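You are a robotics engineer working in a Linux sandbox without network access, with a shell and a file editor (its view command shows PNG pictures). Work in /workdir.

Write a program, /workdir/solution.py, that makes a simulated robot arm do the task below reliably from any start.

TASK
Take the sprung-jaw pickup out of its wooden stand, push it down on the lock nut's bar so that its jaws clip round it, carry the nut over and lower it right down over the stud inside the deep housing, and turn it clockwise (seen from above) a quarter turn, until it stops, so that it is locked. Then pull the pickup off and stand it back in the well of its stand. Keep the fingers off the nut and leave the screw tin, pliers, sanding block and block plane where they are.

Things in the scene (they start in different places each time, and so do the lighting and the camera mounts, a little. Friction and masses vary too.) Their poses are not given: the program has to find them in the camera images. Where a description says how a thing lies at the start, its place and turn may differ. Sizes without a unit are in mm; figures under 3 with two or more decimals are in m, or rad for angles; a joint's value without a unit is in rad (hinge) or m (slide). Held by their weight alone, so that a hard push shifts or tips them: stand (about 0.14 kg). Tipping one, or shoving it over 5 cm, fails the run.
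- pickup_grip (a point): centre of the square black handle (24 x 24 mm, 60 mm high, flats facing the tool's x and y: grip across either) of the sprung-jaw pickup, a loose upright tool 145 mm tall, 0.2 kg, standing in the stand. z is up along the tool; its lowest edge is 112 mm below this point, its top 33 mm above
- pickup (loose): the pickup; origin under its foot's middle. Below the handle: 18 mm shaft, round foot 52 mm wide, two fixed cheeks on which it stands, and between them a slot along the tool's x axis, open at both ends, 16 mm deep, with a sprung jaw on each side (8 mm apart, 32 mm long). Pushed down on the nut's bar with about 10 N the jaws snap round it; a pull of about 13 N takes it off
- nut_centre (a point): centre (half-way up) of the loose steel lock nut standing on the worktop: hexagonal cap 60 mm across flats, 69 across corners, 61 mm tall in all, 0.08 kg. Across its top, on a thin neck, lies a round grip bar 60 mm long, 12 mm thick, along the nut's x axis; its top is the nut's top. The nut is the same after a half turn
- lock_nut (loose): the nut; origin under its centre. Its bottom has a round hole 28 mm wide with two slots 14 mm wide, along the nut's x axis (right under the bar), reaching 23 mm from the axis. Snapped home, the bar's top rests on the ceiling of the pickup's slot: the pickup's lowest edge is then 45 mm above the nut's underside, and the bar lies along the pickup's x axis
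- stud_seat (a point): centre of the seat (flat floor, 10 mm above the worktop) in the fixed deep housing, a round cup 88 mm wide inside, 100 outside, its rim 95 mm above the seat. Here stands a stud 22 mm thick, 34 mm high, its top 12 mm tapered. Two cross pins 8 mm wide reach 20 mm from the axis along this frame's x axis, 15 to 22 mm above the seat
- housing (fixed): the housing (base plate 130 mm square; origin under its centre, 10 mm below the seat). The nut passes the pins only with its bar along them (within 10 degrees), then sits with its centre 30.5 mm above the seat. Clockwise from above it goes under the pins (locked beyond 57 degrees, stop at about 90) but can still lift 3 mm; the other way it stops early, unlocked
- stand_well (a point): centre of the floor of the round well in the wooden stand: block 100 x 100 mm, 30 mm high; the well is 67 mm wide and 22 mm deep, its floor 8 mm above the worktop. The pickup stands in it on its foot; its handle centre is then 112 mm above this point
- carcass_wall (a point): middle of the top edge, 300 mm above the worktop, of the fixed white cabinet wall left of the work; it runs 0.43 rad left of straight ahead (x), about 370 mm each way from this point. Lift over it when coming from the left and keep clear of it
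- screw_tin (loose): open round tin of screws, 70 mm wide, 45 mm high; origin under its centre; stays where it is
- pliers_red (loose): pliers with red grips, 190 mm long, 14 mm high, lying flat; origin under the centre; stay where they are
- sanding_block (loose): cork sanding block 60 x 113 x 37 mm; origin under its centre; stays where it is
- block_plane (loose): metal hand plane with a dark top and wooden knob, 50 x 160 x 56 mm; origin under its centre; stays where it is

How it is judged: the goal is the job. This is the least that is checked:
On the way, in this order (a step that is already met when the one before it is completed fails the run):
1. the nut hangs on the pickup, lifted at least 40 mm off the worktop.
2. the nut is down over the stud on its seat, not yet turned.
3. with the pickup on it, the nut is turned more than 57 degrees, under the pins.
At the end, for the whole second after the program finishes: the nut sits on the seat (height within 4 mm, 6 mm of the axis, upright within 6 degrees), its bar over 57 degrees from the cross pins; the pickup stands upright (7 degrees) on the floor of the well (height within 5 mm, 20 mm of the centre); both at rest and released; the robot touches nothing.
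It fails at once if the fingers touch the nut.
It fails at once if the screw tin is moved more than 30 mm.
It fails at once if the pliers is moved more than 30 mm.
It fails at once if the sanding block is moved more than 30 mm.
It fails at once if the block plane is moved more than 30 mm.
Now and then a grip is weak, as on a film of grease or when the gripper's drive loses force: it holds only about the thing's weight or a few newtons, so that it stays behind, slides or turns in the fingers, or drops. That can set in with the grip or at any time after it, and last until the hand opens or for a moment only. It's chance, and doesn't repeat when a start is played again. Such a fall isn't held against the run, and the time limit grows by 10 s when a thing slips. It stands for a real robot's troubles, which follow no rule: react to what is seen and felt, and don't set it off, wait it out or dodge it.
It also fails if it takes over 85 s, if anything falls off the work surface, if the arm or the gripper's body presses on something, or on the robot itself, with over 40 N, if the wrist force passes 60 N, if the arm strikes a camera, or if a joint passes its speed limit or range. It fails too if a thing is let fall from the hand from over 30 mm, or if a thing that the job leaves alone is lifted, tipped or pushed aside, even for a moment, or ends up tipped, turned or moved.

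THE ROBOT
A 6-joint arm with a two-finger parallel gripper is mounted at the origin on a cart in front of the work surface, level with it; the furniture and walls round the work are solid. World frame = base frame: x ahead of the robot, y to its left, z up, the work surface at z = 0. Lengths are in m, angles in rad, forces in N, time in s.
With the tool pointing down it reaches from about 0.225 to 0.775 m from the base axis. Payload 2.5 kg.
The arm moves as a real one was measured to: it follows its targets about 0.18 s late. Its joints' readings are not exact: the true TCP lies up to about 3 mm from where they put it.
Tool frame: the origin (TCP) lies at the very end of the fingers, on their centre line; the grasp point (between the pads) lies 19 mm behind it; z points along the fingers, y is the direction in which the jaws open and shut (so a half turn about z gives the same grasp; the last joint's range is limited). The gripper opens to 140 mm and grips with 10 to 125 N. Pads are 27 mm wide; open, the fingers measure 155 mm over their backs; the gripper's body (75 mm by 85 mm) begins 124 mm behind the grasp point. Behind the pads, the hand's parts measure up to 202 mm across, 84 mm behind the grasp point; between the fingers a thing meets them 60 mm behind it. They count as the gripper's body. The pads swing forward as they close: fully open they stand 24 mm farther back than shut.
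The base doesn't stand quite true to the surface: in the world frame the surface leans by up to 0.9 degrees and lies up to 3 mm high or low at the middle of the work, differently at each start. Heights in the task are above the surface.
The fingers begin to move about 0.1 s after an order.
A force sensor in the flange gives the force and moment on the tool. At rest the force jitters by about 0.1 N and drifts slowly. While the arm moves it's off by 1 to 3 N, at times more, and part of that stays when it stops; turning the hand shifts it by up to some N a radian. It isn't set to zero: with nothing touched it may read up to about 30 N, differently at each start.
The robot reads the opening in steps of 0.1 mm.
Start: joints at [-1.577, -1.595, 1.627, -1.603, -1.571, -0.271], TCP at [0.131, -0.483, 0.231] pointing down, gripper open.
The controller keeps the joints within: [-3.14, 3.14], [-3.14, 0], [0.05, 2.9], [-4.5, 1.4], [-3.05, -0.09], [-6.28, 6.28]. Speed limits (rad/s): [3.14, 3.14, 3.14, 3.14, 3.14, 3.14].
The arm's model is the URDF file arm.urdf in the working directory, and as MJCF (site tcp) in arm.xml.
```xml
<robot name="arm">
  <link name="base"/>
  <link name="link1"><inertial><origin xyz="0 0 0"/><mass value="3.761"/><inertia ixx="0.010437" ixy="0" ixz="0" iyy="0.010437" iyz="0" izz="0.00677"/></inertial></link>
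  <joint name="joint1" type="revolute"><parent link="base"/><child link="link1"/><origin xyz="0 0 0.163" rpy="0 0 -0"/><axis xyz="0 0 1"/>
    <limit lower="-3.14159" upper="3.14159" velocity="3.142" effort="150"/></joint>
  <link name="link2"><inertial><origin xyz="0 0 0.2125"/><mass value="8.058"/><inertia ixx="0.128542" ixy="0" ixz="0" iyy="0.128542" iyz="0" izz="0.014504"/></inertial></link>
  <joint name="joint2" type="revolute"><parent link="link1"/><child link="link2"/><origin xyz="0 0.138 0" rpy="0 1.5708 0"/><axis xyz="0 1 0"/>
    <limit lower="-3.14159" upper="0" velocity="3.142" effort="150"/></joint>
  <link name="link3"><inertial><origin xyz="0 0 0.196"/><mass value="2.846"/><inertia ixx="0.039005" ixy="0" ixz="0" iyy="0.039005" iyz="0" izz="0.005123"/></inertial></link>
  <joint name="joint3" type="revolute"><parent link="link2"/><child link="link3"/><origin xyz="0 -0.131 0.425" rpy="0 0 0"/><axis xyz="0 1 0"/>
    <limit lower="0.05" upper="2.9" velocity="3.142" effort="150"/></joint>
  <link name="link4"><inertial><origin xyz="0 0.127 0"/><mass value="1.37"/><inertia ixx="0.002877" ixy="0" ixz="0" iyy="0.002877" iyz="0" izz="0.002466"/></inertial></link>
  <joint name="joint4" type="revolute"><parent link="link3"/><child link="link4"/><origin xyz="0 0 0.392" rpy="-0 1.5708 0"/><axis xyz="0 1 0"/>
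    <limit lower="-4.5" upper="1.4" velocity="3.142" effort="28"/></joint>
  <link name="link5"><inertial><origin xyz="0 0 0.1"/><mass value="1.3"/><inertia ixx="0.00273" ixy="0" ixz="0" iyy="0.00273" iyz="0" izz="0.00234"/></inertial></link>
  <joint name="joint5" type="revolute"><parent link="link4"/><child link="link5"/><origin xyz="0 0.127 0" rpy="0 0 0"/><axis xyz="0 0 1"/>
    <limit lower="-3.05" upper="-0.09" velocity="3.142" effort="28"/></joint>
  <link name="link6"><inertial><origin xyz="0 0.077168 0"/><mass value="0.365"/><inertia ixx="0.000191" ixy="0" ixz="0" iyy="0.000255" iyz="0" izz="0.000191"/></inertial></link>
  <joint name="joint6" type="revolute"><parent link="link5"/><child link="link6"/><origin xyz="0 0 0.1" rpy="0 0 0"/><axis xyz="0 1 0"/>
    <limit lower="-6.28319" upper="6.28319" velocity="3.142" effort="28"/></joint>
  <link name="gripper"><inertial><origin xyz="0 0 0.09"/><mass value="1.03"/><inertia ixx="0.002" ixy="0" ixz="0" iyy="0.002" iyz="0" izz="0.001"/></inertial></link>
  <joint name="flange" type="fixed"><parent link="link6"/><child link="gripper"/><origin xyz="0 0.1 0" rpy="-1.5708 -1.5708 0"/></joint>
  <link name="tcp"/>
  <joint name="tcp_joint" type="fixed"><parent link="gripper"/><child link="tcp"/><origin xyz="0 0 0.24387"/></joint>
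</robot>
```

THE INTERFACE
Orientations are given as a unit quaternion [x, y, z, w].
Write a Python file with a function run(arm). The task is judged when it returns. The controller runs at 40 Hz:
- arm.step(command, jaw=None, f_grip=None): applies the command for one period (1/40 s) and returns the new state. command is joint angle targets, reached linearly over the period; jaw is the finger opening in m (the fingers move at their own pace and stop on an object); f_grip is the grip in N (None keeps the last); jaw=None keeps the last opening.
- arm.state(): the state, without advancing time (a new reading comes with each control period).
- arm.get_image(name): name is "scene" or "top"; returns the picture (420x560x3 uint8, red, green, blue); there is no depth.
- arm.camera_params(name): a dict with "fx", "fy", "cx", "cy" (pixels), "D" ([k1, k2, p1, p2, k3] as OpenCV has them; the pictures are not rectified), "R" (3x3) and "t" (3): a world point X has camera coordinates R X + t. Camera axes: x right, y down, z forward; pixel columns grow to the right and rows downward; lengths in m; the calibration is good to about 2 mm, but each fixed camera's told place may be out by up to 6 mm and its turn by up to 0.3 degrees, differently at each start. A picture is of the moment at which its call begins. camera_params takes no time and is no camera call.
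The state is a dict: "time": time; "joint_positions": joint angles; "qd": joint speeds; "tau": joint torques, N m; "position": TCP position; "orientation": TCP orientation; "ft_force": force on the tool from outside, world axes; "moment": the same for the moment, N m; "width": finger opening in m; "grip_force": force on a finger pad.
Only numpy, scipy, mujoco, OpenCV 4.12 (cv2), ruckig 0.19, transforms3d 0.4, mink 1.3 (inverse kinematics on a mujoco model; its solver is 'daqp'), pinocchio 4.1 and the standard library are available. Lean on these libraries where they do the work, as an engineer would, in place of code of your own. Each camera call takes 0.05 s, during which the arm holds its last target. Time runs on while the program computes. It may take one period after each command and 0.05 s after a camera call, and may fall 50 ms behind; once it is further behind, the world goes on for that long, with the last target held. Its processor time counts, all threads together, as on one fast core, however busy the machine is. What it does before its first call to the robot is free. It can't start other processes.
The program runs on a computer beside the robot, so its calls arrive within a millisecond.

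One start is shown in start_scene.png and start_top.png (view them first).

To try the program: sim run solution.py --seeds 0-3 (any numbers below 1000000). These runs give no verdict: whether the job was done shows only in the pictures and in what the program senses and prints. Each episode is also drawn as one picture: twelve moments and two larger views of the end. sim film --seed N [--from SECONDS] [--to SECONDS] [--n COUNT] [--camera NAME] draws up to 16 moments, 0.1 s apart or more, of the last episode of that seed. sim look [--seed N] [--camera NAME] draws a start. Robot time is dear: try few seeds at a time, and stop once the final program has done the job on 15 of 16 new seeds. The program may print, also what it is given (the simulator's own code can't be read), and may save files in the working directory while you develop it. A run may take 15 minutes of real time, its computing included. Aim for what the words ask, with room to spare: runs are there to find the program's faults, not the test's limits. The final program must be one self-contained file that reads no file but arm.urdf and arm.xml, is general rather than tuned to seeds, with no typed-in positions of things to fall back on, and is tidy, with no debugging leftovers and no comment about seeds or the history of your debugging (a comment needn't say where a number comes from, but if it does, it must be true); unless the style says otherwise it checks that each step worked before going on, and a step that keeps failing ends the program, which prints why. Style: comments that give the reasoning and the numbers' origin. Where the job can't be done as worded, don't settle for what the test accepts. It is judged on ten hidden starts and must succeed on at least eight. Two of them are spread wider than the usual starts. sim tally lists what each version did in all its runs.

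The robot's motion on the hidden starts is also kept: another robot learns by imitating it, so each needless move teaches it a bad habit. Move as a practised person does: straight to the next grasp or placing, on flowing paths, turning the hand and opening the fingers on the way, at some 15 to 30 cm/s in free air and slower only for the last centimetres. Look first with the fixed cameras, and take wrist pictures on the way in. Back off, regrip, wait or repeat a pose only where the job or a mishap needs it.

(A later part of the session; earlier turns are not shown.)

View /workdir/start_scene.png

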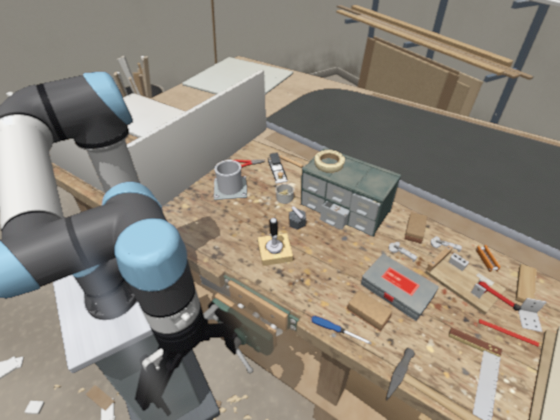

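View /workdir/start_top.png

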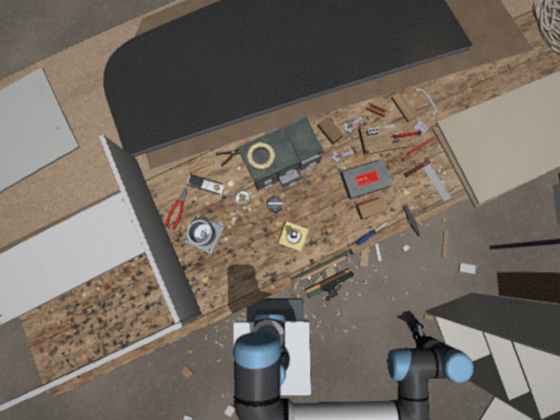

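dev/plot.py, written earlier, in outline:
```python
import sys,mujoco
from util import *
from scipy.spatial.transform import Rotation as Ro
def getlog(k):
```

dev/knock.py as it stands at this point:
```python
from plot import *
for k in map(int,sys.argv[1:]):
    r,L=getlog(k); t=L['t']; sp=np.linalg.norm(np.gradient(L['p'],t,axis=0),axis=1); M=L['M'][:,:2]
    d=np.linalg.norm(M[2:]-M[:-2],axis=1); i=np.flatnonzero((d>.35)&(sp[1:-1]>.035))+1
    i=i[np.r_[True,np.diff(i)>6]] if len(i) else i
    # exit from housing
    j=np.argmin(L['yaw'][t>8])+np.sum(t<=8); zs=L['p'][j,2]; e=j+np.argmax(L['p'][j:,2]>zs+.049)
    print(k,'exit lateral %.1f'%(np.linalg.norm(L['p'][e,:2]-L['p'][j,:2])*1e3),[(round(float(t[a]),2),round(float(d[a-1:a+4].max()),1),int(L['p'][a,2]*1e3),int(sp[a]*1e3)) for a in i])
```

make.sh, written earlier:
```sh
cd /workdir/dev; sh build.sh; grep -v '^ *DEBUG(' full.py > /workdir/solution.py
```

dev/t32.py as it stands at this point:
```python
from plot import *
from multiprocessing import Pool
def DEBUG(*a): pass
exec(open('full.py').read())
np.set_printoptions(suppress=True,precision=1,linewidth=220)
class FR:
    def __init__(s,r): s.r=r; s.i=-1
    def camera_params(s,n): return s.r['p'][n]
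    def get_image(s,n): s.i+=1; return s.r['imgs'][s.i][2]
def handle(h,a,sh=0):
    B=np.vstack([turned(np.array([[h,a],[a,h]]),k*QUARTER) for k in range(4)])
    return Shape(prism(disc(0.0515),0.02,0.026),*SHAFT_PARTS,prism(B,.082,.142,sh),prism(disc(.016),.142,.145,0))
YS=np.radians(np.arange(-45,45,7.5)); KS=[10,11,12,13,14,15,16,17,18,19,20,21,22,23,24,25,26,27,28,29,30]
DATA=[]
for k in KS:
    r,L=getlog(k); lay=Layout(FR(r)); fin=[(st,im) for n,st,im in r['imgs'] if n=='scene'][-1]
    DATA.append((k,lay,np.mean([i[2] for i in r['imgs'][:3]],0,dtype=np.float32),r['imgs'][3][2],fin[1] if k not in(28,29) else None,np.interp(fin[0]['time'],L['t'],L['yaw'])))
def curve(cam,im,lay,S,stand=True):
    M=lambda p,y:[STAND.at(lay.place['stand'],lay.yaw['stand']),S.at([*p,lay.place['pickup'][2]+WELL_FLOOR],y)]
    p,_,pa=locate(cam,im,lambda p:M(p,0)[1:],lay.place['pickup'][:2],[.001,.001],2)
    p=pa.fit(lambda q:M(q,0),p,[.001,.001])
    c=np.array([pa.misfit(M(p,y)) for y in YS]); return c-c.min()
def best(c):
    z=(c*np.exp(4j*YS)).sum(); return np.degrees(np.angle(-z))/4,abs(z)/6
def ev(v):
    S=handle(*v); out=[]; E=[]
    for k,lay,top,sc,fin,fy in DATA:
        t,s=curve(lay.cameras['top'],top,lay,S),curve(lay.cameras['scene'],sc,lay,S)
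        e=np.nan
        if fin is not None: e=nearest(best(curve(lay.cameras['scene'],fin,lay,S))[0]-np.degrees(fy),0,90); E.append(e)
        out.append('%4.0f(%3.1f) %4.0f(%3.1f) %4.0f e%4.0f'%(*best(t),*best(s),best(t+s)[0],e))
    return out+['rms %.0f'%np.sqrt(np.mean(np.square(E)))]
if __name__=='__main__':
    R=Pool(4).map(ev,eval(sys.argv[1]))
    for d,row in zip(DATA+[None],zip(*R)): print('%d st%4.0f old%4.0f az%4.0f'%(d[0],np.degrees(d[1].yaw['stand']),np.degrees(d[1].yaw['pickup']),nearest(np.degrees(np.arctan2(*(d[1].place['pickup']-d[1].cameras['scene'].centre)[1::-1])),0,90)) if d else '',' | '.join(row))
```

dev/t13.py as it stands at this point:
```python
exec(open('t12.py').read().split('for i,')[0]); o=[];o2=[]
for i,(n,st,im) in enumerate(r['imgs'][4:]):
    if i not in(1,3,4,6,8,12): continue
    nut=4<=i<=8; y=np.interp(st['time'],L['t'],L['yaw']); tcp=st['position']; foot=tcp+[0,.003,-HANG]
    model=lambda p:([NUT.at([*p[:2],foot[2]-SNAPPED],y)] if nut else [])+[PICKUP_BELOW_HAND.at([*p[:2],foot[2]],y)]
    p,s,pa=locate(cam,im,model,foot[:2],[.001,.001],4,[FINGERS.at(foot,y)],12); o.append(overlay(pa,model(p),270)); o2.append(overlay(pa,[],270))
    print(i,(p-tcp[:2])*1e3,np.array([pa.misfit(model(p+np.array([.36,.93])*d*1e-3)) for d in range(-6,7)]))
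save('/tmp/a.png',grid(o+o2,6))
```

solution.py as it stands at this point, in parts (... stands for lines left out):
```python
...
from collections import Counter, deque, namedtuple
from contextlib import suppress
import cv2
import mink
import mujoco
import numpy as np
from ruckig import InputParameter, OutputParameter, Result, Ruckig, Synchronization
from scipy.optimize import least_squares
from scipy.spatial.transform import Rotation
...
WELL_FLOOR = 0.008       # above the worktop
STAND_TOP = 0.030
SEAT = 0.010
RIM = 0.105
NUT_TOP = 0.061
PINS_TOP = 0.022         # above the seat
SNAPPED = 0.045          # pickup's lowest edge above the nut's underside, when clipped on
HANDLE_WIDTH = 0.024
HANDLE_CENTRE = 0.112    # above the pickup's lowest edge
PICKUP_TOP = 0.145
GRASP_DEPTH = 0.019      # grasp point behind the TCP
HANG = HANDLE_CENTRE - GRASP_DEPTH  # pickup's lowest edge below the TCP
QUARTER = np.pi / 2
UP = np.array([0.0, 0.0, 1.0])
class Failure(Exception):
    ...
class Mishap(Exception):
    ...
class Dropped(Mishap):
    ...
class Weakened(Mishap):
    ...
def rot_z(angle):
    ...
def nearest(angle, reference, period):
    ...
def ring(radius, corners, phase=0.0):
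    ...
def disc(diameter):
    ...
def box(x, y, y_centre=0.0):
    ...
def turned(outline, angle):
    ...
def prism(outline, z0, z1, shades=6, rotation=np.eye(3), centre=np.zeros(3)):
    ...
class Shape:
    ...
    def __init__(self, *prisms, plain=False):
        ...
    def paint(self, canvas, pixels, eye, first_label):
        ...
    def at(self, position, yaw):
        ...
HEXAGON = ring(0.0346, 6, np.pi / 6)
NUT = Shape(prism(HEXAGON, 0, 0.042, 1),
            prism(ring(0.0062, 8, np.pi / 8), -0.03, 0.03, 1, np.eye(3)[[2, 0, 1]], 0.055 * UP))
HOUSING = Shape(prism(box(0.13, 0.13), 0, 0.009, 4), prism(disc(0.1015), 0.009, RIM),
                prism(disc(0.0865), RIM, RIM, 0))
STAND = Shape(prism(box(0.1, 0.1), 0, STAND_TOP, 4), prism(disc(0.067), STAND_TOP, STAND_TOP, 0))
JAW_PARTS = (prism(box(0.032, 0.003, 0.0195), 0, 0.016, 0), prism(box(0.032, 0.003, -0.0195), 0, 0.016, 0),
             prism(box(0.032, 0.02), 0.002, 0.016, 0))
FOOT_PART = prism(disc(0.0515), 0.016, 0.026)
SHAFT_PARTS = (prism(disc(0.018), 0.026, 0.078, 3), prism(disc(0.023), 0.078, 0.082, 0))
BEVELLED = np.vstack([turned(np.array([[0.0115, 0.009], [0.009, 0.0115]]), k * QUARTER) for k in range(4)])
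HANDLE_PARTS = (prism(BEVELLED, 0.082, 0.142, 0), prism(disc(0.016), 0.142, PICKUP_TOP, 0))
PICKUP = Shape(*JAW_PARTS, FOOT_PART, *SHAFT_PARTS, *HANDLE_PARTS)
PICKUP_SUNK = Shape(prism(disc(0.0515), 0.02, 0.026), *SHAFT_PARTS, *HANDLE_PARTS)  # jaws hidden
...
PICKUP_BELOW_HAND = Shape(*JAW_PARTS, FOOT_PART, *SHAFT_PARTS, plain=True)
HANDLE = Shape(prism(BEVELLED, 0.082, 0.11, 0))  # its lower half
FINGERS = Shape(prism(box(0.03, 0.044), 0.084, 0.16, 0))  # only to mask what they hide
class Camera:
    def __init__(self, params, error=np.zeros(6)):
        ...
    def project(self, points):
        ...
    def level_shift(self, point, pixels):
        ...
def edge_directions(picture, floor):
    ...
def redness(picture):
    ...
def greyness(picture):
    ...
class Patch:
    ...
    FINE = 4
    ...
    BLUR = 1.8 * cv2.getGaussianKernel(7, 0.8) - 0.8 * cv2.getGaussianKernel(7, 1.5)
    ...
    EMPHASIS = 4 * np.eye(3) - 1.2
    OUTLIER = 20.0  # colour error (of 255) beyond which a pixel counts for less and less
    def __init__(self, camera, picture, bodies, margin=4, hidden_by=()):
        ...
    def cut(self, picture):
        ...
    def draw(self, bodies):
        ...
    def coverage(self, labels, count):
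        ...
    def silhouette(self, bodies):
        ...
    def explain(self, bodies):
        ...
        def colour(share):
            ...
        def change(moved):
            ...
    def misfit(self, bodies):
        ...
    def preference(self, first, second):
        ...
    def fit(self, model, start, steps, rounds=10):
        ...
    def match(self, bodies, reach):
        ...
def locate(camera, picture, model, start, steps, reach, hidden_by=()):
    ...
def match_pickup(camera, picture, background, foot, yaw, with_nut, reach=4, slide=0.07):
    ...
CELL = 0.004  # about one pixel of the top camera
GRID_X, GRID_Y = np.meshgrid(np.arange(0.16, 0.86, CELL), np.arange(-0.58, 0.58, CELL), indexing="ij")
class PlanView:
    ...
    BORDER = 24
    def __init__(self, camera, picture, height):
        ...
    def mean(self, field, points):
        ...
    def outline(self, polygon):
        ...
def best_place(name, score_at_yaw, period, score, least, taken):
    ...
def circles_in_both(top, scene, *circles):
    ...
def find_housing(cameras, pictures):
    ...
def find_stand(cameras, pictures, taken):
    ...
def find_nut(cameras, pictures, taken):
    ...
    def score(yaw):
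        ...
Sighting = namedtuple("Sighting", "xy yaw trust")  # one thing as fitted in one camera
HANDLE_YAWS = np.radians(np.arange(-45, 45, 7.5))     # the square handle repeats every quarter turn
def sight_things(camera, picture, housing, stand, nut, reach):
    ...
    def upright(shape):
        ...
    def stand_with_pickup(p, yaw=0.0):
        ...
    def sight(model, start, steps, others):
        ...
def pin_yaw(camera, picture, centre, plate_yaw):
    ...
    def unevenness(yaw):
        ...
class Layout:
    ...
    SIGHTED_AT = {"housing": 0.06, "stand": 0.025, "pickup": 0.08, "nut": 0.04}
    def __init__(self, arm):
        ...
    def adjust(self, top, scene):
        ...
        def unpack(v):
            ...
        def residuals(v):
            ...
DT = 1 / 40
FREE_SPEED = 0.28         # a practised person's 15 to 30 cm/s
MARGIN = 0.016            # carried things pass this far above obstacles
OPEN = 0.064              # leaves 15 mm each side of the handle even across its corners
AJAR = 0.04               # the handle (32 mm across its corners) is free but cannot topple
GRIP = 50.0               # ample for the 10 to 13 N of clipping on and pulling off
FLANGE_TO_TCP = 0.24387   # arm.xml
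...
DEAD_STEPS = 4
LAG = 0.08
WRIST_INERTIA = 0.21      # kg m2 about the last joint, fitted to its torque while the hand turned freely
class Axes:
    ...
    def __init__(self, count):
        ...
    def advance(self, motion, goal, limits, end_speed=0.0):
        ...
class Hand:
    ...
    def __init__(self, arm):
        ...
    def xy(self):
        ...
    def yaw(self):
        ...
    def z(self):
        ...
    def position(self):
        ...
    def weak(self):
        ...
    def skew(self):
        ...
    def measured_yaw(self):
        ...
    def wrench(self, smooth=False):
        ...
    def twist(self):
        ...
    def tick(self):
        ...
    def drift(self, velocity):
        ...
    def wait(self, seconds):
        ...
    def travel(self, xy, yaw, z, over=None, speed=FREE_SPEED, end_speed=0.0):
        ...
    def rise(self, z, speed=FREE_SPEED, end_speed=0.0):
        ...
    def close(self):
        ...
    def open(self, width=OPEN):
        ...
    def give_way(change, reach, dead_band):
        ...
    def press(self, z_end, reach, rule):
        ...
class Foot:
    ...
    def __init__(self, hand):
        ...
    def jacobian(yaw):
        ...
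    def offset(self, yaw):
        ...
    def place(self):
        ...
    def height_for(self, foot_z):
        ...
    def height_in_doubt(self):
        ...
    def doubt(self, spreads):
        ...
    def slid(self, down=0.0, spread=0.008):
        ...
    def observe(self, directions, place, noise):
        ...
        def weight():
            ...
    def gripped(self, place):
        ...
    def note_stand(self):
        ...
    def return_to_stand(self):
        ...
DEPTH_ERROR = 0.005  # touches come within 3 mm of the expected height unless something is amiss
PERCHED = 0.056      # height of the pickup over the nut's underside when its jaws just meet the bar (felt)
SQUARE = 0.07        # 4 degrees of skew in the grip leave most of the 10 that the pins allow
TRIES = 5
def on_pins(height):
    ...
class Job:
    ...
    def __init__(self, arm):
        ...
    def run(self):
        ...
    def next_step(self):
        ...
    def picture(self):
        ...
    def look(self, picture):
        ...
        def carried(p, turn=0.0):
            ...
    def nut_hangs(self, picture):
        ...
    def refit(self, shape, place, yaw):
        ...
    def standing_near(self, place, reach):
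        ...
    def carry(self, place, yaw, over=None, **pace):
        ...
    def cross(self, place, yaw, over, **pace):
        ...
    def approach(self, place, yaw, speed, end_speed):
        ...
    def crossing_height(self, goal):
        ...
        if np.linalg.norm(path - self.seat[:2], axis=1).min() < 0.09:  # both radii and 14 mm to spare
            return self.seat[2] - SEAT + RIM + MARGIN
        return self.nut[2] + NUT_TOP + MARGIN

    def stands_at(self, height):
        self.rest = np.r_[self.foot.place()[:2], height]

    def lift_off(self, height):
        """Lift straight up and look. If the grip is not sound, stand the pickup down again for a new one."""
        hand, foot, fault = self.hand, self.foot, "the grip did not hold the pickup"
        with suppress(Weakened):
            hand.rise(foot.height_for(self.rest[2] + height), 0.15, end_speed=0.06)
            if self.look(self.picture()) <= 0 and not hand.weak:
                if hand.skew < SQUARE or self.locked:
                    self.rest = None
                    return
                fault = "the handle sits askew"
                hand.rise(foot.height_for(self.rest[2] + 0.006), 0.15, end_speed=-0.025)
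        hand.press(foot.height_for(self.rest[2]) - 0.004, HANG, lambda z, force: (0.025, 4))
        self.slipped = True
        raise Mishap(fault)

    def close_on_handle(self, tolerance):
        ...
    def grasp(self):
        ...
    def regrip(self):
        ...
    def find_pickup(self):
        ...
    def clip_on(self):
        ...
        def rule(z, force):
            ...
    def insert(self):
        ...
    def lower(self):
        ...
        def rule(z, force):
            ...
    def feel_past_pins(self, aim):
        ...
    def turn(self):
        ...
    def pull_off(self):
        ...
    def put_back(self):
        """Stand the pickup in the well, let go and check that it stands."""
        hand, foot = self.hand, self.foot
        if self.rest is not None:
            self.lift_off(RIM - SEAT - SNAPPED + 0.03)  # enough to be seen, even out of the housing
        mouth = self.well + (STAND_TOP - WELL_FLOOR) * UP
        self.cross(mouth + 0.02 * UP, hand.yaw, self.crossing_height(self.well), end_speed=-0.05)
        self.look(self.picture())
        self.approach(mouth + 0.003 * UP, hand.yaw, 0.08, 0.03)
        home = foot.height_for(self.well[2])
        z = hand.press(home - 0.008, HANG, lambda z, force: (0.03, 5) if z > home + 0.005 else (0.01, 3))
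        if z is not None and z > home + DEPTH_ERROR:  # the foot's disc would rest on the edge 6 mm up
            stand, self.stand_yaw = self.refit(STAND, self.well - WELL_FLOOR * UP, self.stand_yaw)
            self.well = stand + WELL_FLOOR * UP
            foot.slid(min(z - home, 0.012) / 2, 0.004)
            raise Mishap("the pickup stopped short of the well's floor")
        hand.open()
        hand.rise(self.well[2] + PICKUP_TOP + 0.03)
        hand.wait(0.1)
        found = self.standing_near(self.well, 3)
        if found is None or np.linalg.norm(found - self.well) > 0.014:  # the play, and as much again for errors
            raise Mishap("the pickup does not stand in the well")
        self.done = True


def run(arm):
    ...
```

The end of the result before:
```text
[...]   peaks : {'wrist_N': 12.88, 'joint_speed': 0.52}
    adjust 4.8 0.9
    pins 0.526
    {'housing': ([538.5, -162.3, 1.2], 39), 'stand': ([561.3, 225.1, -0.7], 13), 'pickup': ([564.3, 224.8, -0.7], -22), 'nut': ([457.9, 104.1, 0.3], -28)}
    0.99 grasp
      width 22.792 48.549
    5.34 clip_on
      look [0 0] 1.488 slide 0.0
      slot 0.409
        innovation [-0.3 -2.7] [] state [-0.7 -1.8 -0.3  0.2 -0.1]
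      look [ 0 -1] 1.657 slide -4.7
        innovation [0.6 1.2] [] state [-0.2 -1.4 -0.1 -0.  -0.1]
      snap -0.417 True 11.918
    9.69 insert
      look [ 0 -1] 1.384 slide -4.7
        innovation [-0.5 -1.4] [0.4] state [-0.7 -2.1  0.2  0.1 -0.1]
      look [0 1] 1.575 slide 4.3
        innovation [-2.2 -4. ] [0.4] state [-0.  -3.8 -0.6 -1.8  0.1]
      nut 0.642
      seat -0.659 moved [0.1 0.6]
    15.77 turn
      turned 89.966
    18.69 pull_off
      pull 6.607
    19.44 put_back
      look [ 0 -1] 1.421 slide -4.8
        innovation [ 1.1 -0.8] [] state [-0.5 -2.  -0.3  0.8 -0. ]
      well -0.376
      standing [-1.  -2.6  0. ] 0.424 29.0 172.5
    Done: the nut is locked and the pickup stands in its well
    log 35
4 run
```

```bash
cd /workdir/dev && export OPENBLAS_NUM_THREADS=1 && cat > t36.py <<'E'
exec(open("t32.py").read().split("def handle(")[0])
YS=np.radians(np.arange(-45,45,7.5)); FIN=[]; INI=[]
for k in [10,11,12,13,14,15,16,17,18,19,20,21,22,23,24,25,26,27,30,31,32,33,34,35,36,37,38]:
    r,L=getlog(k); lay=Layout(FR(r)); fin=[(st,im) for n,st,im in r['imgs'] if n=='scene'][-1]; cam=lay.cameras['scene']; z=lay.place['pickup'][2]+WELL_FLOOR
    p,_,pa=locate(cam,fin[1],lambda p:[PICKUP_SUNK.at([*p,z],0)],lay.place['stand'][:2],[.001,.001],3)
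    FIN.append((k,lay,cam,fin[1],p,z,np.interp(fin[0]['time'],L['t'],L['yaw'])))
    if k in (31,33,37): INI.append((lay,np.mean([i[2] for i in r['imgs'][:3]],0,dtype=np.float32),r['imgs'][3][2],{31:14,33:11.5,37:-14}[k]))
def handle(h=.0115,a=.009,sh=0,z0=.082,z1=.142,cap=.016,col=.023,fine=4):
    B=np.vstack([turned(np.array([[h,a],[a,h]]),k*QUARTER) for k in range(4)])
    return Shape(prism(disc(0.0515),0.02,0.026),prism(disc(0.018), 0.026, z0-.004, 3), prism(disc(col), z0-.004, z0, 0),prism(B,z0,z1,sh),prism(disc(cap),z1,.145,0))
def curve(cam,im,lay,S,p,z,e=None,refit=False):
    M=lambda p,y:[STAND.at(lay.place['stand'],lay.yaw['stand']),S.at([*p,z],y)]
    pa=Patch(cam,im,M(p,0)[1:]); p=pa.fit(lambda q:M(q,0),p,[.001,.001],6)
    c=np.array([pa.misfit(M(pa.fit(lambda q:M(q,y),p,[.001,.001],2) if refit else p,y)) for y in YS]); return c-c.min()
har=lambda c:np.degrees(np.angle(-c@np.exp(4j*YS)))/4
def amin(c): return np.degrees(YS[np.argmin(2*c+np.roll(c,1)+np.roll(c,-1))])
def soft(c,T=8): return np.degrees(np.angle(np.exp(-c/T)@np.exp(4j*YS)))/4
def ev(v):
    kw=eval(f'dict({v})'); e=kw.pop('e',None); rf=kw.pop('rf',False); S=handle(**kw)
    Patch.EMPHASIS=4*np.eye(3)-1.2 if e is None else e[0]/3+e[1]*(np.eye(3)-1/3)
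    C=[(curve(cam,im,lay,S,p,z,refit=rf),np.degrees(y)) for k,lay,cam,im,p,z,y in FIN]
    I=[(sum(curve(lay.cameras[n],im,lay,S,lay.place['pickup'][:2],lay.place['pickup'][2]+WELL_FLOOR,refit=rf) for n,im in(('top',t),('scene',s))),y) for lay,t,s,y in INI]
    out=f'{v:50s}'
    for f in (har,amin,soft):
        E=np.array([nearest(f(c)-y,0,90) for c,y in C]); out+=' | rms %4.1f med %4.1f >10: %2d %s'%(np.sqrt(np.mean(E**2)),np.median(abs(E)),(abs(E)>10).sum(),''.join('%4.0f'%(f(c)-y) for c,y in I))
    return out
if __name__=='__main__':
    for s in Pool(4).imap(ev,sys.argv[1:]): print(s,flush=True)
E
python3 t36.py "" "sh=8" "h=.012,a=.0103" "h=.012,a=.0103,sh=8" "h=.012,a=.009,sh=8" "h=.012,a=.0075,sh=8" "h=.012,a=.009,sh=4" "h=.012,a=.009,e=(1,1)" "h=.012,a=.009,e=(1,1),sh=8" "h=.012,a=.0103,e=(1,1)" "h=.012,a=.009,z0=.080" "h=.012,a=.009,z0=.084" "h=.012,a=.009,cap=.02" "h=.012,a=.009,col=.018" "h=.012,a=.009,rf=1" "h=.012,a=.009,rf=1,sh=8"
```

```text
                                                   | rms 15.3 med  9.6 >10: 13   -8  -1   7 | rms 18.4 med  9.3 >10: 13    1   3  -8 | rms 16.4 med  9.8 >10: 13   -3  -0  -3
sh=8                                               | rms 12.6 med  6.7 >10:  9   -7   0   6 | rms 15.6 med  7.4 >10: 10  -14  -4  14 | rms 13.7 med  6.3 >10:  8   -6  -4   9
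h=.012,a=.0103                                     | rms 18.3 med 13.1 >10: 16   -4  18  -2 | rms 20.1 med 14.9 >10: 19   16  26 -16 | rms 20.5 med 17.1 >10: 19   16  26 -13
h=.012,a=.0103,sh=8                                | rms 18.9 med  9.9 >10: 13    8 -36   4 | rms 18.2 med 11.7 >10: 15   16  26   7 | rms 18.5 med 11.0 >10: 16   16  25  -1
h=.012,a=.009,sh=8                                 | rms 16.6 med  8.9 >10: 10   -7  -3   9 | rms 16.4 med  7.4 >10:  9    8 -12  14 | rms 14.6 med  7.0 >10: 11   -3 -10  14
h=.012,a=.0075,sh=8                                | rms 12.6 med  7.5 >10:  9   -8   0   7 | rms 15.3 med  8.3 >10: 10  -14   3  14 | rms 13.5 med  8.9 >10: 12  -14   3  17
h=.012,a=.009,sh=4                                 | rms 19.6 med  8.9 >10: 13   -9  -4  10 | rms 21.2 med  9.6 >10: 13  -22 -12  14 | rms 19.4 med 11.6 >10: 17  -16 -12   9
h=.012,a=.009,e=(1,1)                              | rms 13.3 med  8.0 >10: 12   -9   1   9 | rms 19.6 med 11.6 >10: 14  -14  18  14 | rms 16.7 med 11.9 >10: 14  -10  10   9
h=.012,a=.009,e=(1,1),sh=8                         | rms 13.3 med  6.8 >10:  9   -7   0  11 | rms 18.3 med  8.6 >10: 11   -7   3  14 | rms 14.7 med  6.5 >10:  8   -7   2   9
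h=.012,a=.0103,e=(1,1)                             | rms 16.3 med 11.0 >10: 15   -9   4   3 | rms 19.5 med 11.7 >10: 17  -29  18   7 | rms 19.3 med 13.1 >10: 17   12  26   4
h=.012,a=.009,z0=.080                              | rms 18.3 med 10.6 >10: 15   -8  -2  10 | rms 21.9 med 14.9 >10: 18  -14  -4   7 | rms 18.7 med 14.1 >10: 18    0  -1   9
h=.012,a=.009,z0=.084                              | rms 16.0 med  9.7 >10: 13   -8   1   4 | rms 18.0 med 11.6 >10: 16    8  18  -1 | rms 17.1 med 14.4 >10: 17    2  13  -7
h=.012,a=.009,cap=.02                              | rms 16.9 med  9.9 >10: 13   -9  -1   8 | rms 16.7 med 11.5 >10: 15  -14  -4   7 | rms 17.0 med 11.5 >10: 15   -3   4   4
h=.012,a=.009,col=.018                             | rms 17.5 med 11.0 >10: 14   -8  -2   6 | rms 18.6 med 11.6 >10: 15  -14 -19  -1 | rms 18.0 med 12.6 >10: 16   -3  -5  -7
h=.012,a=.009,rf=1                                 | rms 16.2 med 11.0 >10: 15   -8  -1   8 | rms 19.7 med 13.8 >10: 18  -14  18   7 | rms 17.2 med 12.8 >10: 18    5  15   3
h=.012,a=.009,rf=1,sh=8                            | rms 16.3 med  8.3 >10: 11   -6  -3  11 | rms 16.2 med  7.4 >10:  9    8 -12  14 | rms 14.8 med  6.6 >10: 10    4  -9  16
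```

```bash
cd /workdir/dev && export OPENBLAS_NUM_THREADS=1 && python3 - <<'E'
from plot import *
for k in range(31,39):
    r,L=getlog(k); t=L['t']; dt=np.diff(t); i=np.flatnonzero(dt>.03)
    sp=np.linalg.norm(np.diff(L['cp'],axis=0),axis=1)/.025
    print(k,round(t[0],2),[(round(float(t[j]),2),round(float(dt[j]-.025),3),int(sp[j-1]*1e3)) for j in i])
E
python3 knock.py 35 36 37 38; python3 plot.py 36; sed -n '/moving the hand/,/^class Foot/p' ../solution.py
```

View /tmp/p.png

```text
31 0.48 [(6.61, 0.05, 10), (7.86, 0.05, 0), (10.56, 0.05, 36), (12.41, 0.05, 0), (22.41, 0.05, 40)]
32 0.57 [(4.28, 0.05, 14), (5.9, 0.05, 0), (8.57, 0.05, 37), (9.97, 0.05, 0), (19.62, 0.05, 15)]
33 0.63 [(9.81, 0.05, 9), (11.11, 0.05, 0), (13.63, 0.05, 35), (15.58, 0.05, 0), (30.08, 0.05, 45)]
34 0.67 [(7.54, 0.05, 9), (9.07, 0.05, 0), (11.69, 0.05, 37), (13.19, 0.05, 0), (21.99, 0.05, 0), (33.39, 0.05, 22)]
35 1.02 [(5.94, 0.05, 9), (7.07, 0.05, 0), (10.24, 0.05, 36), (12.19, 0.05, 0), (21.94, 0.05, 41)]
36 0.91 [(5.71, 0.05, 13), (6.73, 0.05, 0), (9.38, 0.05, 35), (11.16, 0.05, 0), (21.11, 0.05, 12)]
37 0.62 [(6.79, 0.05, 9), (8.32, 0.05, 0), (10.94, 0.05, 35), (12.89, 0.05, 0), (22.57, 0.05, 46)]
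38 0.56 [(5.43, 0.05, 9), (7.13, 0.05, 0), (9.58, 0.05, 32), (11.11, 0.05, 0), (20.96, 0.05, 20)]
35 exit lateral 2.1 []
36 exit lateral 1.7 []
37 exit lateral 2.4 []
38 exit lateral 4.8 []
# ---------------------------------------------------------------- moving the hand
DT = 1 / 40
FREE_SPEED = 0.28         # a practised person's 15 to 30 cm/s
MARGIN = 0.016            # carried things pass this far above obstacles
OPEN = 0.064              # leaves 15 mm each side of the handle even across its corners
AJAR = 0.04               # the handle (32 mm across its corners) is free but cannot topple
GRIP = 50.0               # ample for the 10 to 13 N of clipping on and pulling off
FLANGE_TO_TCP = 0.24387   # arm.xml
# Measured on this arm: its 0.18 s of lateness is a dead time followed by a first-order lag. Against
# something hard the force grows by 9 to 15 N per mm, so each mm/s of speed adds about 1.3 N to the
# peak before a stop takes effect; the speeds near contact follow from that.
DEAD_STEPS = 4
LAG = 0.08
WRIST_INERTIA = 0.21      # kg m2 about the last joint, fitted to its torque while the hand turned freely


class Axes:
    """Jerk-limited motion of some coordinates along a straight line; the goal may change on the way."""

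    def __init__(self, count):
        self.generator, self.input, self.output = Ruckig(count, DT), InputParameter(count), OutputParameter(count)
        self.input.synchronization = Synchronization.Phase

    def advance(self, motion, goal, limits, end_speed=0.0):
        """Move `motion` (rows: position, speed, acceleration) on by a period. True once at the goal."""
        i, o = self.input, self.output
        i.current_position, i.current_velocity, i.current_acceleration = motion.tolist()
        i.target_position, i.target_velocity = goal, [end_speed] * len(goal)
        i.max_velocity, i.max_acceleration, i.max_jerk = limits
        # Ruckig can fail on a move that is mere rounding residue, so none is left or passed to it.
        target = np.array([goal, i.target_velocity, np.zeros(len(goal))])
        there = np.abs(motion - target).max() < 1e-6 or self.generator.update(i, o) == Result.Finished
        motion[:] = target if there else (o.new_position, o.new_velocity, o.new_acceleration)
        return there


class Hand:
    """The gripper, pointing down, commanded by x, y, yaw and z."""

    def __init__(self, arm):
        self.arm = arm
        self.state = arm.state()
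        model = mujoco.MjModel.from_xml_path("arm.xml")
        self.joints = mink.Configuration(model, np.array(self.state["joint_positions"]))
        self.task = mink.FrameTask("tcp", "site", position_cost=1.0, orientation_cost=0.3, lm_damping=1e-3)
        # Two solver steps make one period, so this allows 2.4 of the joints' 3.14 rad/s.
        self.limits = [mink.ConfigurationLimit(model),
                       mink.VelocityLimit(model, {f"joint{k}": 1.2 for k in range(1, 7)})]
        self.motion = np.zeros((3, 4))  # commanded pose, speed and acceleration
        self.motion[0] = *self.position[:2], self.measured_yaw(), self.position[2]
        self.level, self.vertical = Axes(3), Axes(1)
        self.jaw, self.holding = OPEN, False
        self.recent = deque(maxlen=4)  # the last states
        self.heights = deque([self.z] * DEAD_STEPS)
        self.free_z = self.z  # where the hand would be by now if nothing were in its way

    @property
    def xy(self):
        return self.motion[0, :2].copy()

    @property
    def yaw(self):
        return self.motion[0, 2]

    @property
    def z(self):
        return self.motion[0, 3]

    @property
    def position(self):
        """The measured TCP; xy, yaw and z are the commanded one."""
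        return np.array(self.state["position"])

    @property
    def weak(self):
        """A sound grip reads within a few N of GRIP; the weak ones that were seen read 5 to 22 N."""
        return self.holding and self.state["grip_force"] < 0.6 * GRIP

    @property
    def skew(self):
        """Roughly how far the handle is turned between the pads, either way (from closing at known angles)."""
        return np.radians(np.interp(self.state["width"], [0.0229, 0.0262, 0.0282, 0.0306], [0, 12, 21, 40]))

    def measured_yaw(self):
        x_axis = Rotation.from_quat(self.state["orientation"]).apply([1, 0, 0])
        return nearest(np.arctan2(x_axis[1], x_axis[0]), self.yaw, 2 * np.pi)

    def wrench(self, smooth=False):
        """Force and moment. The sensor is not zeroed, so only changes mean anything."""
        readings = [np.r_[state["ft_force"], state["moment"]] for state in self.recent]
        return np.mean(readings[-2:], 0) if smooth else readings[-1]

    def twist(self):
        """The moment that resists a clockwise turn: the last joint's torque, less what accelerates the wrist.

        The flange sensor is no use here: its zero shifts with the turn by up to 0.03 N m a degree.
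        """
        torque, speed = (np.array([state[key][5] for state in self.recent]) for key in ("tau", "qd"))
        return np.mean((torque[1:] + torque[:-1]) / 2 - WRIST_INERTIA * np.diff(speed) / DT)

    def tick(self):
        """Send the commanded pose for one period."""
        rotation = mink.SO3.from_matrix(rot_z(self.yaw) @ np.diag([1.0, -1.0, -1.0]))
        self.task.set_target(mink.SE3.from_rotation_and_translation(rotation, np.r_[self.xy, self.z]))
        for _ in range(2):
            velocity = mink.solve_ik(self.joints, [self.task], DT, "daqp", 1e-9, limits=self.limits)
            self.joints.integrate_inplace(velocity, DT)
        self.state = self.arm.step(self.joints.q, jaw=self.jaw, f_grip=GRIP)
        self.recent.append(self.state)
        self.heights.append(self.z)
        self.free_z += (self.heights.popleft() - self.free_z) * DT / (LAG + DT)
        if self.holding and self.state["width"] < HANDLE_WIDTH - 0.005:
            self.holding = False
            raise Dropped("the pickup slid out of the fingers")

    def drift(self, velocity):
        """One period at a given velocity; at contact speeds the arm's own lag is smoothing enough."""
        self.motion[0] += np.multiply(velocity, DT)
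        self.motion[1], self.motion[2] = velocity, 0
        self.tick()

    def wait(self, seconds):
        for _ in range(round(seconds / DT)):
            self.drift(np.zeros(4))

    def travel(self, xy, yaw, z, over=None, speed=FREE_SPEED, end_speed=0.0):
        """Go to a pose in one sweep: to the height `over`, across, and down, with the corners rounded.

        `end_speed` is the vertical speed on arrival, so that the next move follows without a stop.
        """
        start, crossing = self.motion[0, :3].tolist(), over is None
        way = np.abs(xy - self.xy) + 1e-4
        share = np.maximum(way / np.linalg.norm(way), 0.2)  # limits are per axis, `speed` is along the line
        level_limits = [*(share * speed), 1.6], [*(share * 1.0), 5.0], [*(share * 6.0), 30.0]
        vertical_limits = [min(speed, 0.22)], [1.0], [6.0]
        forces, was_weak = deque(maxlen=8), self.weak
        while True:
            # Set off 0.1 s before the obstacle's height is passed: at this jerk that is only 1 mm sideways.
            crossing = crossing or self.z + 0.1 * self.motion[1, 3] > over - MARGIN
            left = np.linalg.norm(xy - self.xy) + 0.03 * abs(yaw - self.yaw)
            landing = over is None or (crossing and left < 0.015)
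            there = self.level.advance(self.motion[:, :3], [*xy, yaw] if crossing else start, level_limits)
            down = self.vertical.advance(self.motion[:, 3:], [z if landing else over], vertical_limits,
                                         end_speed if landing else 0.0)
            self.tick()
            if self.weak and not was_weak:
                self.wait(0.25)  # a pickup that falls from a still hand has the best chance to land upright
                raise Weakened("the grip weakened")
            # In free air the force reading changes by a few N in these 0.2 s.
            forces.append(self.wrench()[:3])
            change = forces[-1] - forces[0]
            if (change[2] > 12 and self.motion[1, 3] < 0) or np.linalg.norm(change[:2]) > 12:
                self.motion[0, [0, 1, 3]] = self.position + 0.002 * UP
                self.wait(0.25)
                raise Mishap("bumped into something")
            if landing and down and (there or end_speed):
                return

    def rise(self, z, speed=FREE_SPEED, end_speed=0.0):
        """Go straight up or down."""
        self.travel(self.xy, self.yaw, z, speed=speed, end_speed=end_speed)

    def close(self):
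        """Shut the fingers and return the width at which they stopped."""
        self.wait(0.1)  # with the fingers' own 0.1 s, time for the arm to arrive
        self.jaw = 0.0
        self.wait(0.15)
        for _ in range(20):
            width = self.state["width"]
            self.wait(DT)
            if abs(self.state["width"] - width) < 0.0002:
                break
        return self.state["width"]

    def open(self, width=OPEN):
        """Returns once the fingers have begun to part; the arm's lateness gives them time to finish."""
        self.jaw, self.holding = width, False
        self.wait(0.15)

    @staticmethod
    def give_way(change, reach, dead_band):
        """Level velocity that yields to a sideways push on a point `reach` below the TCP.

        The push is read from the moment, whose 0.01 N m of noise means only 0.03 N at this lever.
        The hanging nut swings aside at 0.2 N, so light pushes get a high gain, up to 3 mm/s; beyond
        that the gain is low, to keep stiff contacts steady despite the arm's lateness.
        """
        push = np.array([-change[4], change[3]]) / (FLANGE_TO_TCP + reach)
        size = np.linalg.norm(push) + 1e-9
        beyond = max(size - dead_band, 0)
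        return push / size * (min(0.03 * beyond, 0.003) + min(0.001 * beyond, 0.006))

    def press(self, z_end, reach, rule):
        """Feel the way down, yielding sideways. `rule(z, force)` gives the speed and the force to stop at.

        Returns the TCP's height at that force, or None if `z_end` came first.
        """
        zero = self.wrench(smooth=True)
        while self.z > z_end:
            change = self.wrench() - zero
            speed, limit = rule(self.z, change[2])
            if change[2] > limit:
                self.motion[0, 3], self.motion[1] = self.free_z, 0  # take back the travel not yet made
                return self.position[2]
            if abs(change[2]) < 1.5 and np.abs(change[3:5]).max() < 0.1:
                zero[2] += 0.1 * change[2]  # untouched: follow the force's drift
            self.drift([*self.give_way(change, reach, 0.12), 0, -speed * np.clip(1.3 - change[2] / limit, 0.3, 1)])
        self.motion[1] = 0
        return None


# ---------------------------------------------------------------- where the held pickup is
class Foot:
```

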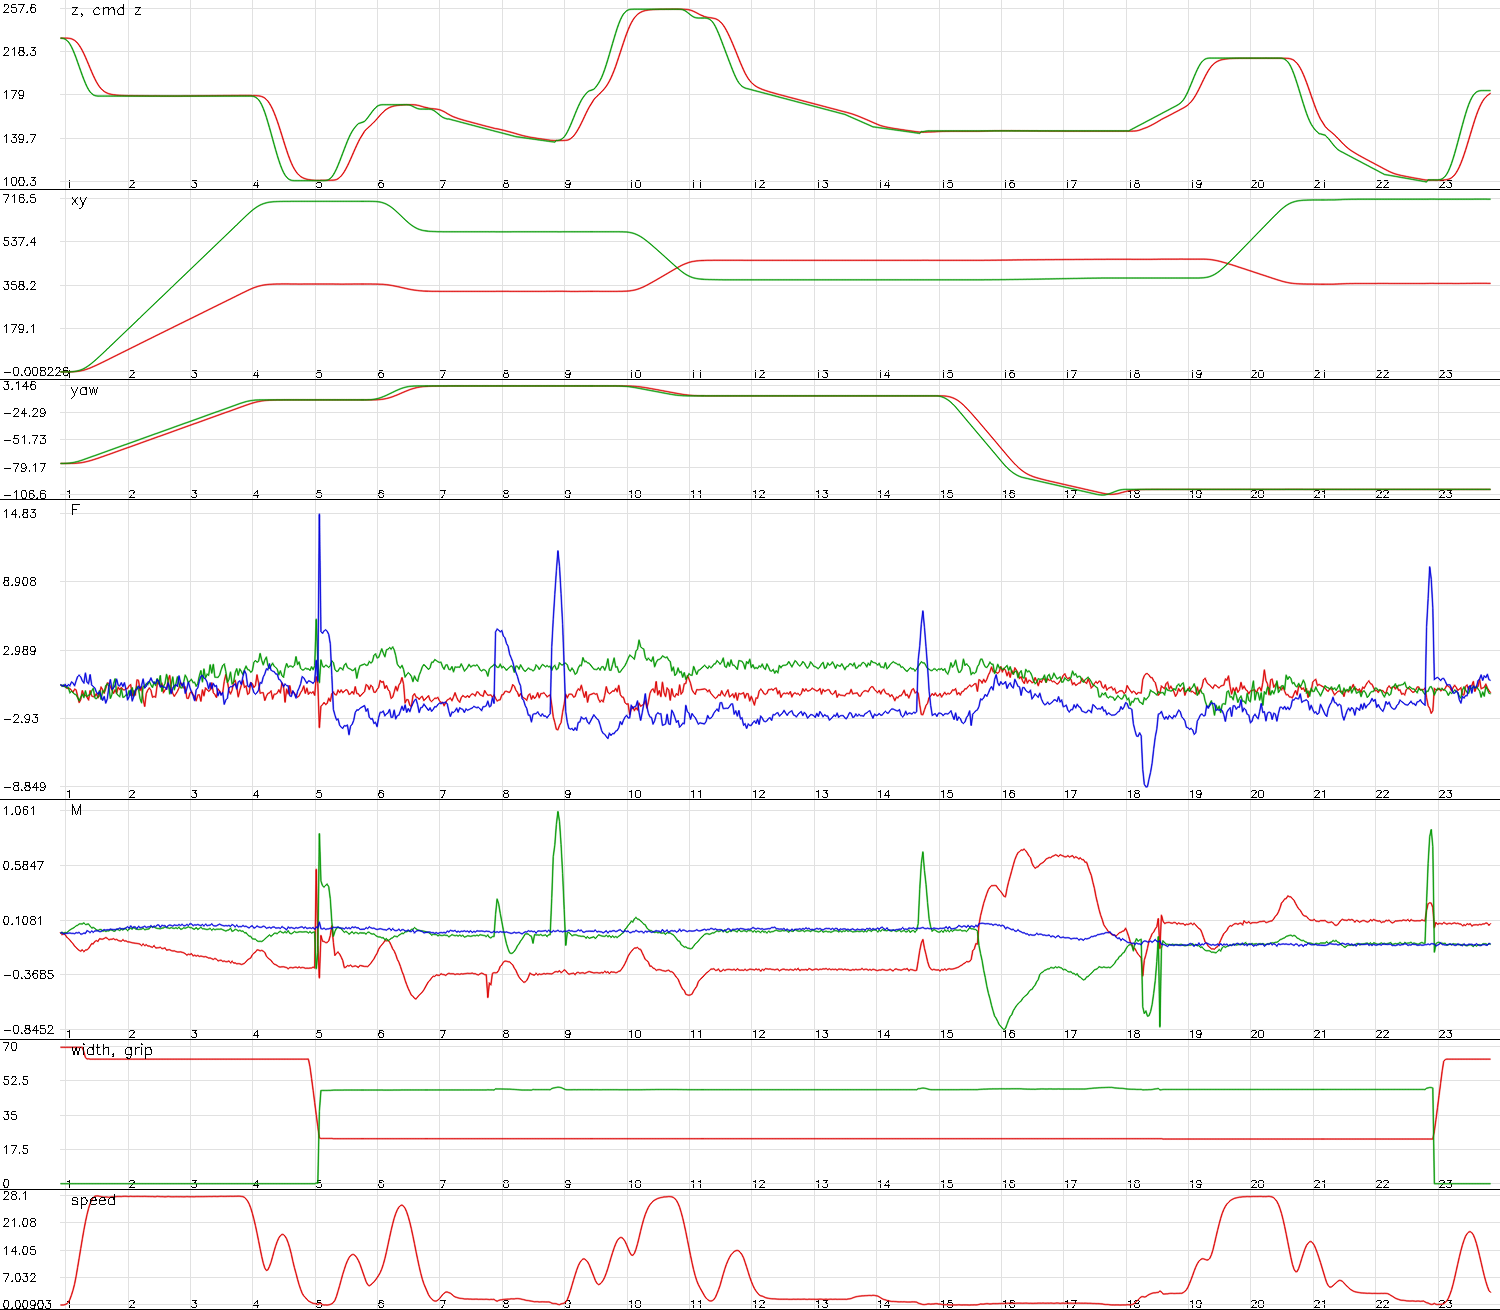

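```bash
cd /workdir && sh dev/make.sh && md5sum solution.py && sim run solution.py --seeds 200-203 | tee -a dev/final_runs.txt | sed 's/(forces smoothed.*limit)//'
```

```text
697e57a4097d9a8a37790ea35a6f2939  solution.py
seed 200: ran (27.42 s, 0.27 s of it while the program computed)
  peaks : {'wrist_N': 21.48, 'joint_speed': 0.44}
  printed:
    clip_on: the handle slid up under the push
    Done: the nut is locked and the pickup stands in its well
seed 201: ran (25.47 s, 0.2 s of it while the program computed)
  peaks : {'wrist_N': 12.52, 'joint_speed': 0.54}
  printed:
    Done: the nut is locked and the pickup stands in its well
seed 202: ran (27.25 s, 0.4 s of it while the program computed)
  peaks : {'wrist_N': 10.71, 'joint_speed': 0.47}
  printed:
    clip_on: the grip did not hold the pickup
    Done: the nut is locked and the pickup stands in its well
seed 203: ran (28.57 s, 0.14 s of it while the program computed)
  peaks : {'wrist_N': 26.74, 'joint_speed': 0.41}
  printed:
    clip_on: the handle sits askew
    the handle sits 5 degrees askew
    Done: the nut is locked and the pickup stands in its well
seed 200 drawn, picture: /workdir/pics/film_63_200.png
seed 201 drawn, picture: /workdir/pics/film_63_201.png
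seed 202 drawn, picture: /workdir/pics/film_63_202.png
seed 203 drawn, picture: /workdir/pics/film_63_203.png
4 run
```

```bash
cd /workdir && cat > dev/ends.py <<'E'
import sys,glob,cv2,numpy as np
o=[]
for s in sys.argv[1:]:
    f=max(glob.glob(f'/workdir/pics/film_*_{s}.png'),key=lambda f:int(f.split('_')[-2])); im=cv2.imread(f)
    a=cv2.resize(im[675+150:675+300,170:420],None,fx=2,fy=2,interpolation=cv2.INTER_CUBIC); b=cv2.resize(im[675+170:675+340,600+220:600+390],(300,300),interpolation=cv2.INTER_CUBIC)
    c=np.hstack([a,b]); cv2.putText(c,s,(5,20),0,.7,(0,255,255),2); o.append(c)
while len(o)%2: o.append(o[0]*0)
cv2.imwrite('/tmp/a.png',np.vstack([np.hstack(o[i:i+2]) for i in range(0,len(o),2)]))
E
python3 dev/ends.py 200 201 202 203 104 105 106 107
```

View /tmp/a.png

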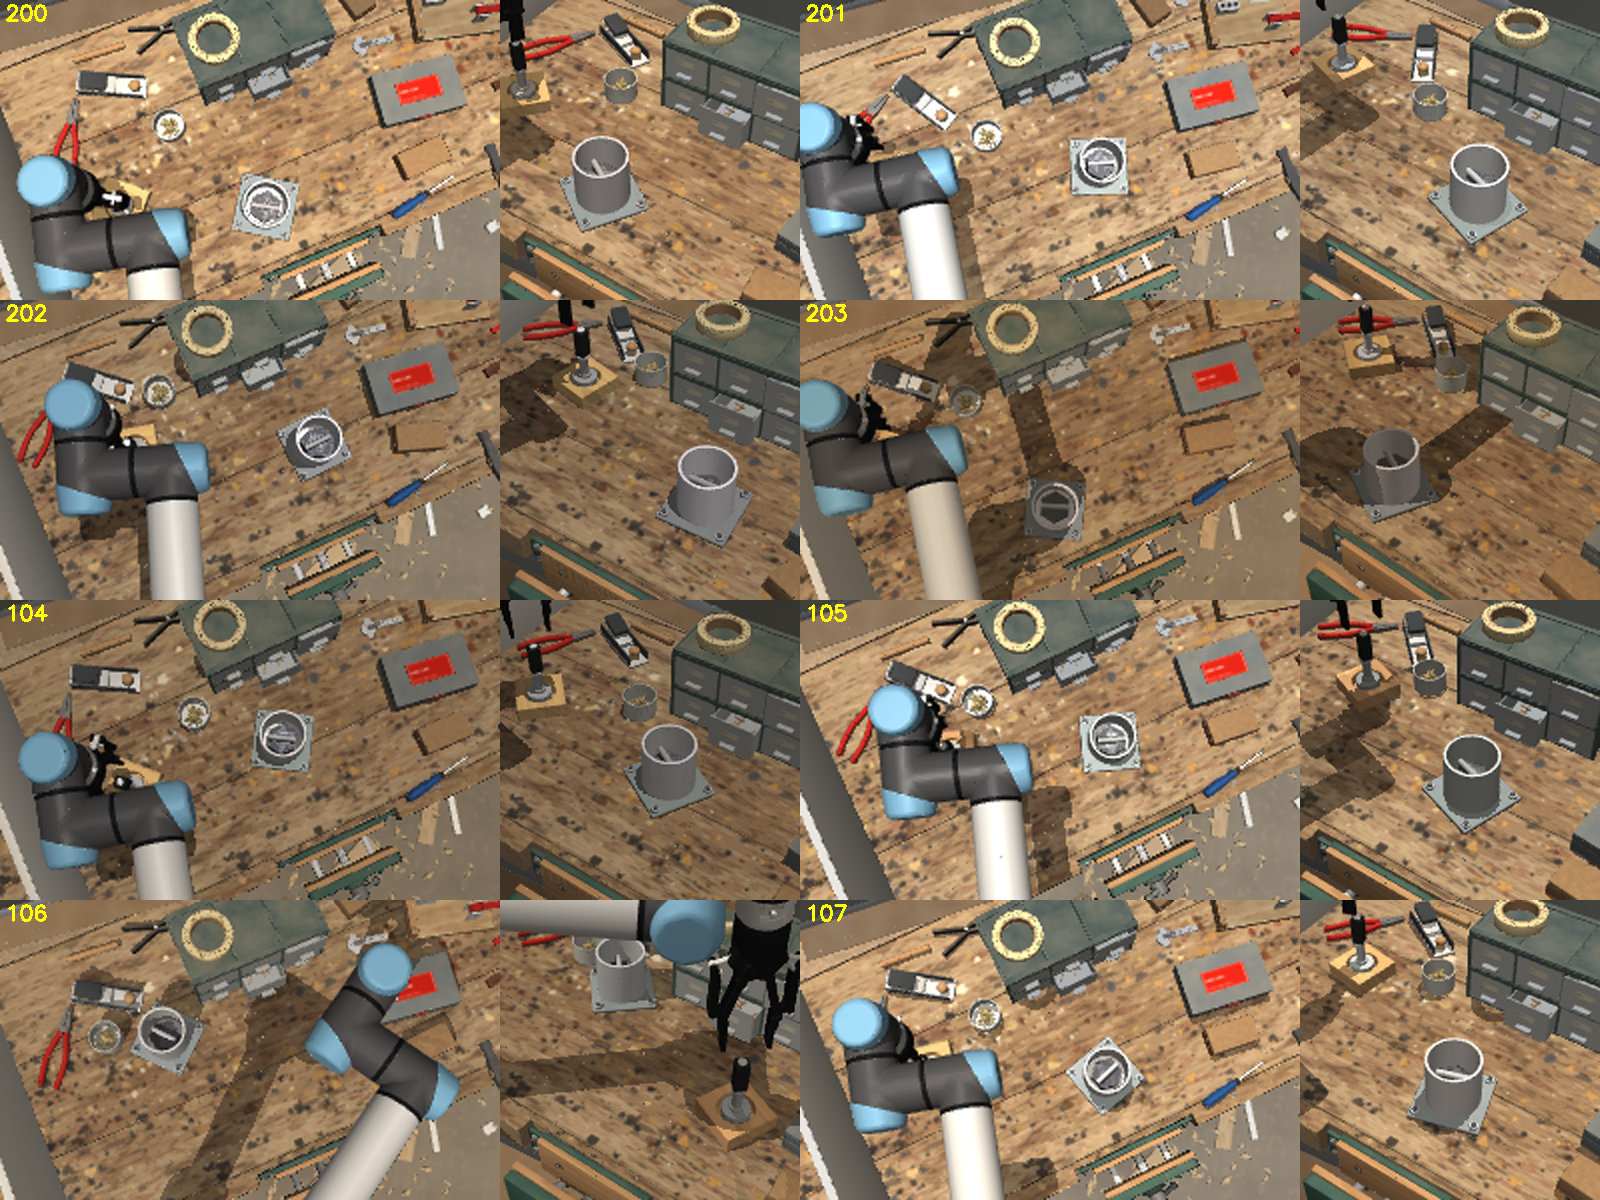

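```bash
cd /workdir/dev && export OPENBLAS_NUM_THREADS=1 && python3 - <<'E'
def sub(f,a,b):
    s=open(f).read(); assert s.count(a)==1,(f,a,s.count(a)); open(f,'w').write(s.replace(a,b))
J='p_job.py'
sub(J,'''                hand.rise(foot.height_for(self.rest[2] + 0.006), 0.15, end_speed=-0.025)
        hand.press(foot.height_for(self.rest[2]) - 0.004, HANG, lambda z, force: (0.025, 4))
        self.slipped = True
''','''                hand.rise(foot.height_for(self.rest[2] + 0.008), 0.15, end_speed=-0.025)
        self.set_down(self.rest[2])
        self.slipped = True
''')
sub(J,'''    def lift_off(self, height):''','''    def set_down(self, floor):
        """Lower the foot gently onto `floor`. Returns how far above it the foot stopped; None if it never did."""
        home = self.foot.height_for(floor)
        z = self.hand.press(home - 0.008, HANG, lambda z, force: (0.03, 5) if z > home + DEPTH_ERROR else (0.01, 3))
        return z and z - home

    def lift_off(self, height):''')
sub(J,'''        home = foot.height_for(self.well[2])
        z = hand.press(home - 0.008, HANG, lambda z, force: (0.03, 5) if z > home + 0.005 else (0.01, 3))
        DEBUG('  well', z and (z - home) * 1e3)
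        if z is not None and z > home + DEPTH_ERROR:  # the foot's disc would rest on the edge 6 mm up
''','''        height = self.set_down(self.well[2])
        DEBUG('  well', height and height * 1e3)
        if height is not None and height > DEPTH_ERROR:  # the foot's disc would rest on the edge 6 mm up
''')
sub(J,"foot.slid(min(z - home, 0.012) / 2, 0.004)","foot.slid(min(height, 0.012) / 2, 0.004)  # either the stand has moved or the handle has slid")
E
sh make.sh; awk 'length>120' ../solution.py; for n in housing stand nut; do grep -E "^    $n [0-9]" all_runs.txt | awk '{print $2, $2-$3}' | sort -u | awk -v n=$n 'NR==1{a=$1;b=$2} {if($2<b)b=$2; m=$1} END{print n, "lowest", a, "highest", m, "least margin", b, NR}'; done; grep "^    nut [0-9]" all_runs.txt | sort -u | tr '\n' ' '; grep "^    pins [0-9]" all_runs.txt | sort -u | tr '\n' ' '; cat grab.py
```

```text
housing lowest 2.013 highest 2.779 least margin 0.654 27
stand lowest 1.349 highest 1.939 least margin 0.369 27
nut lowest 2.272 highest 3.03 least margin 0.212 27
    nut 2.272 2.06     nut 2.53 2.096     nut 2.534 2.043     nut 2.559 2.058     nut 2.561 2.038     nut 2.571 1.983     nut 2.609 2.142     nut 2.625 2.07     nut 2.626 2.041     nut 2.636 2.205     nut 2.659 2.218     nut 2.714 2.101     nut 2.724 2.005     nut 2.729 2.056     nut 2.735 2.052     nut 2.768 2.013     nut 2.773 2.053     nut 2.788 2.136     nut 2.801 2.031     nut 2.817 2.182     nut 2.822 2.096     nut 2.828 2.17     nut 2.854 2.175     nut 2.871 2.08     nut 2.901 2.213     nut 2.928 2.065     nut 3.03 2.136     pins 0.097     pins 0.189     pins 0.271     pins 0.291     pins 0.338     pins 0.352     pins 0.354     pins 0.406     pins 0.457     pins 0.492     pins 0.509     pins 0.526     pins 0.557     pins 0.594     pins 0.603     pins 0.659     pins 0.821 import numpy as np, pickle, time, os
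def run(arm):
    d={}
    for n in ('scene','top'):
        d[n]=[arm.get_image(n) for _ in range(6)]
        d[n+'_p']=arm.camera_params(n)
    d['s']=arm.state()
    print(d['scene_p'],d['top_p'],d['s'])
    k=len([f for f in os.listdir('/workdir/data') if f.startswith('g')])
    pickle.dump(d,open(f'/workdir/data/g{k:03d}.pkl','wb'))
```

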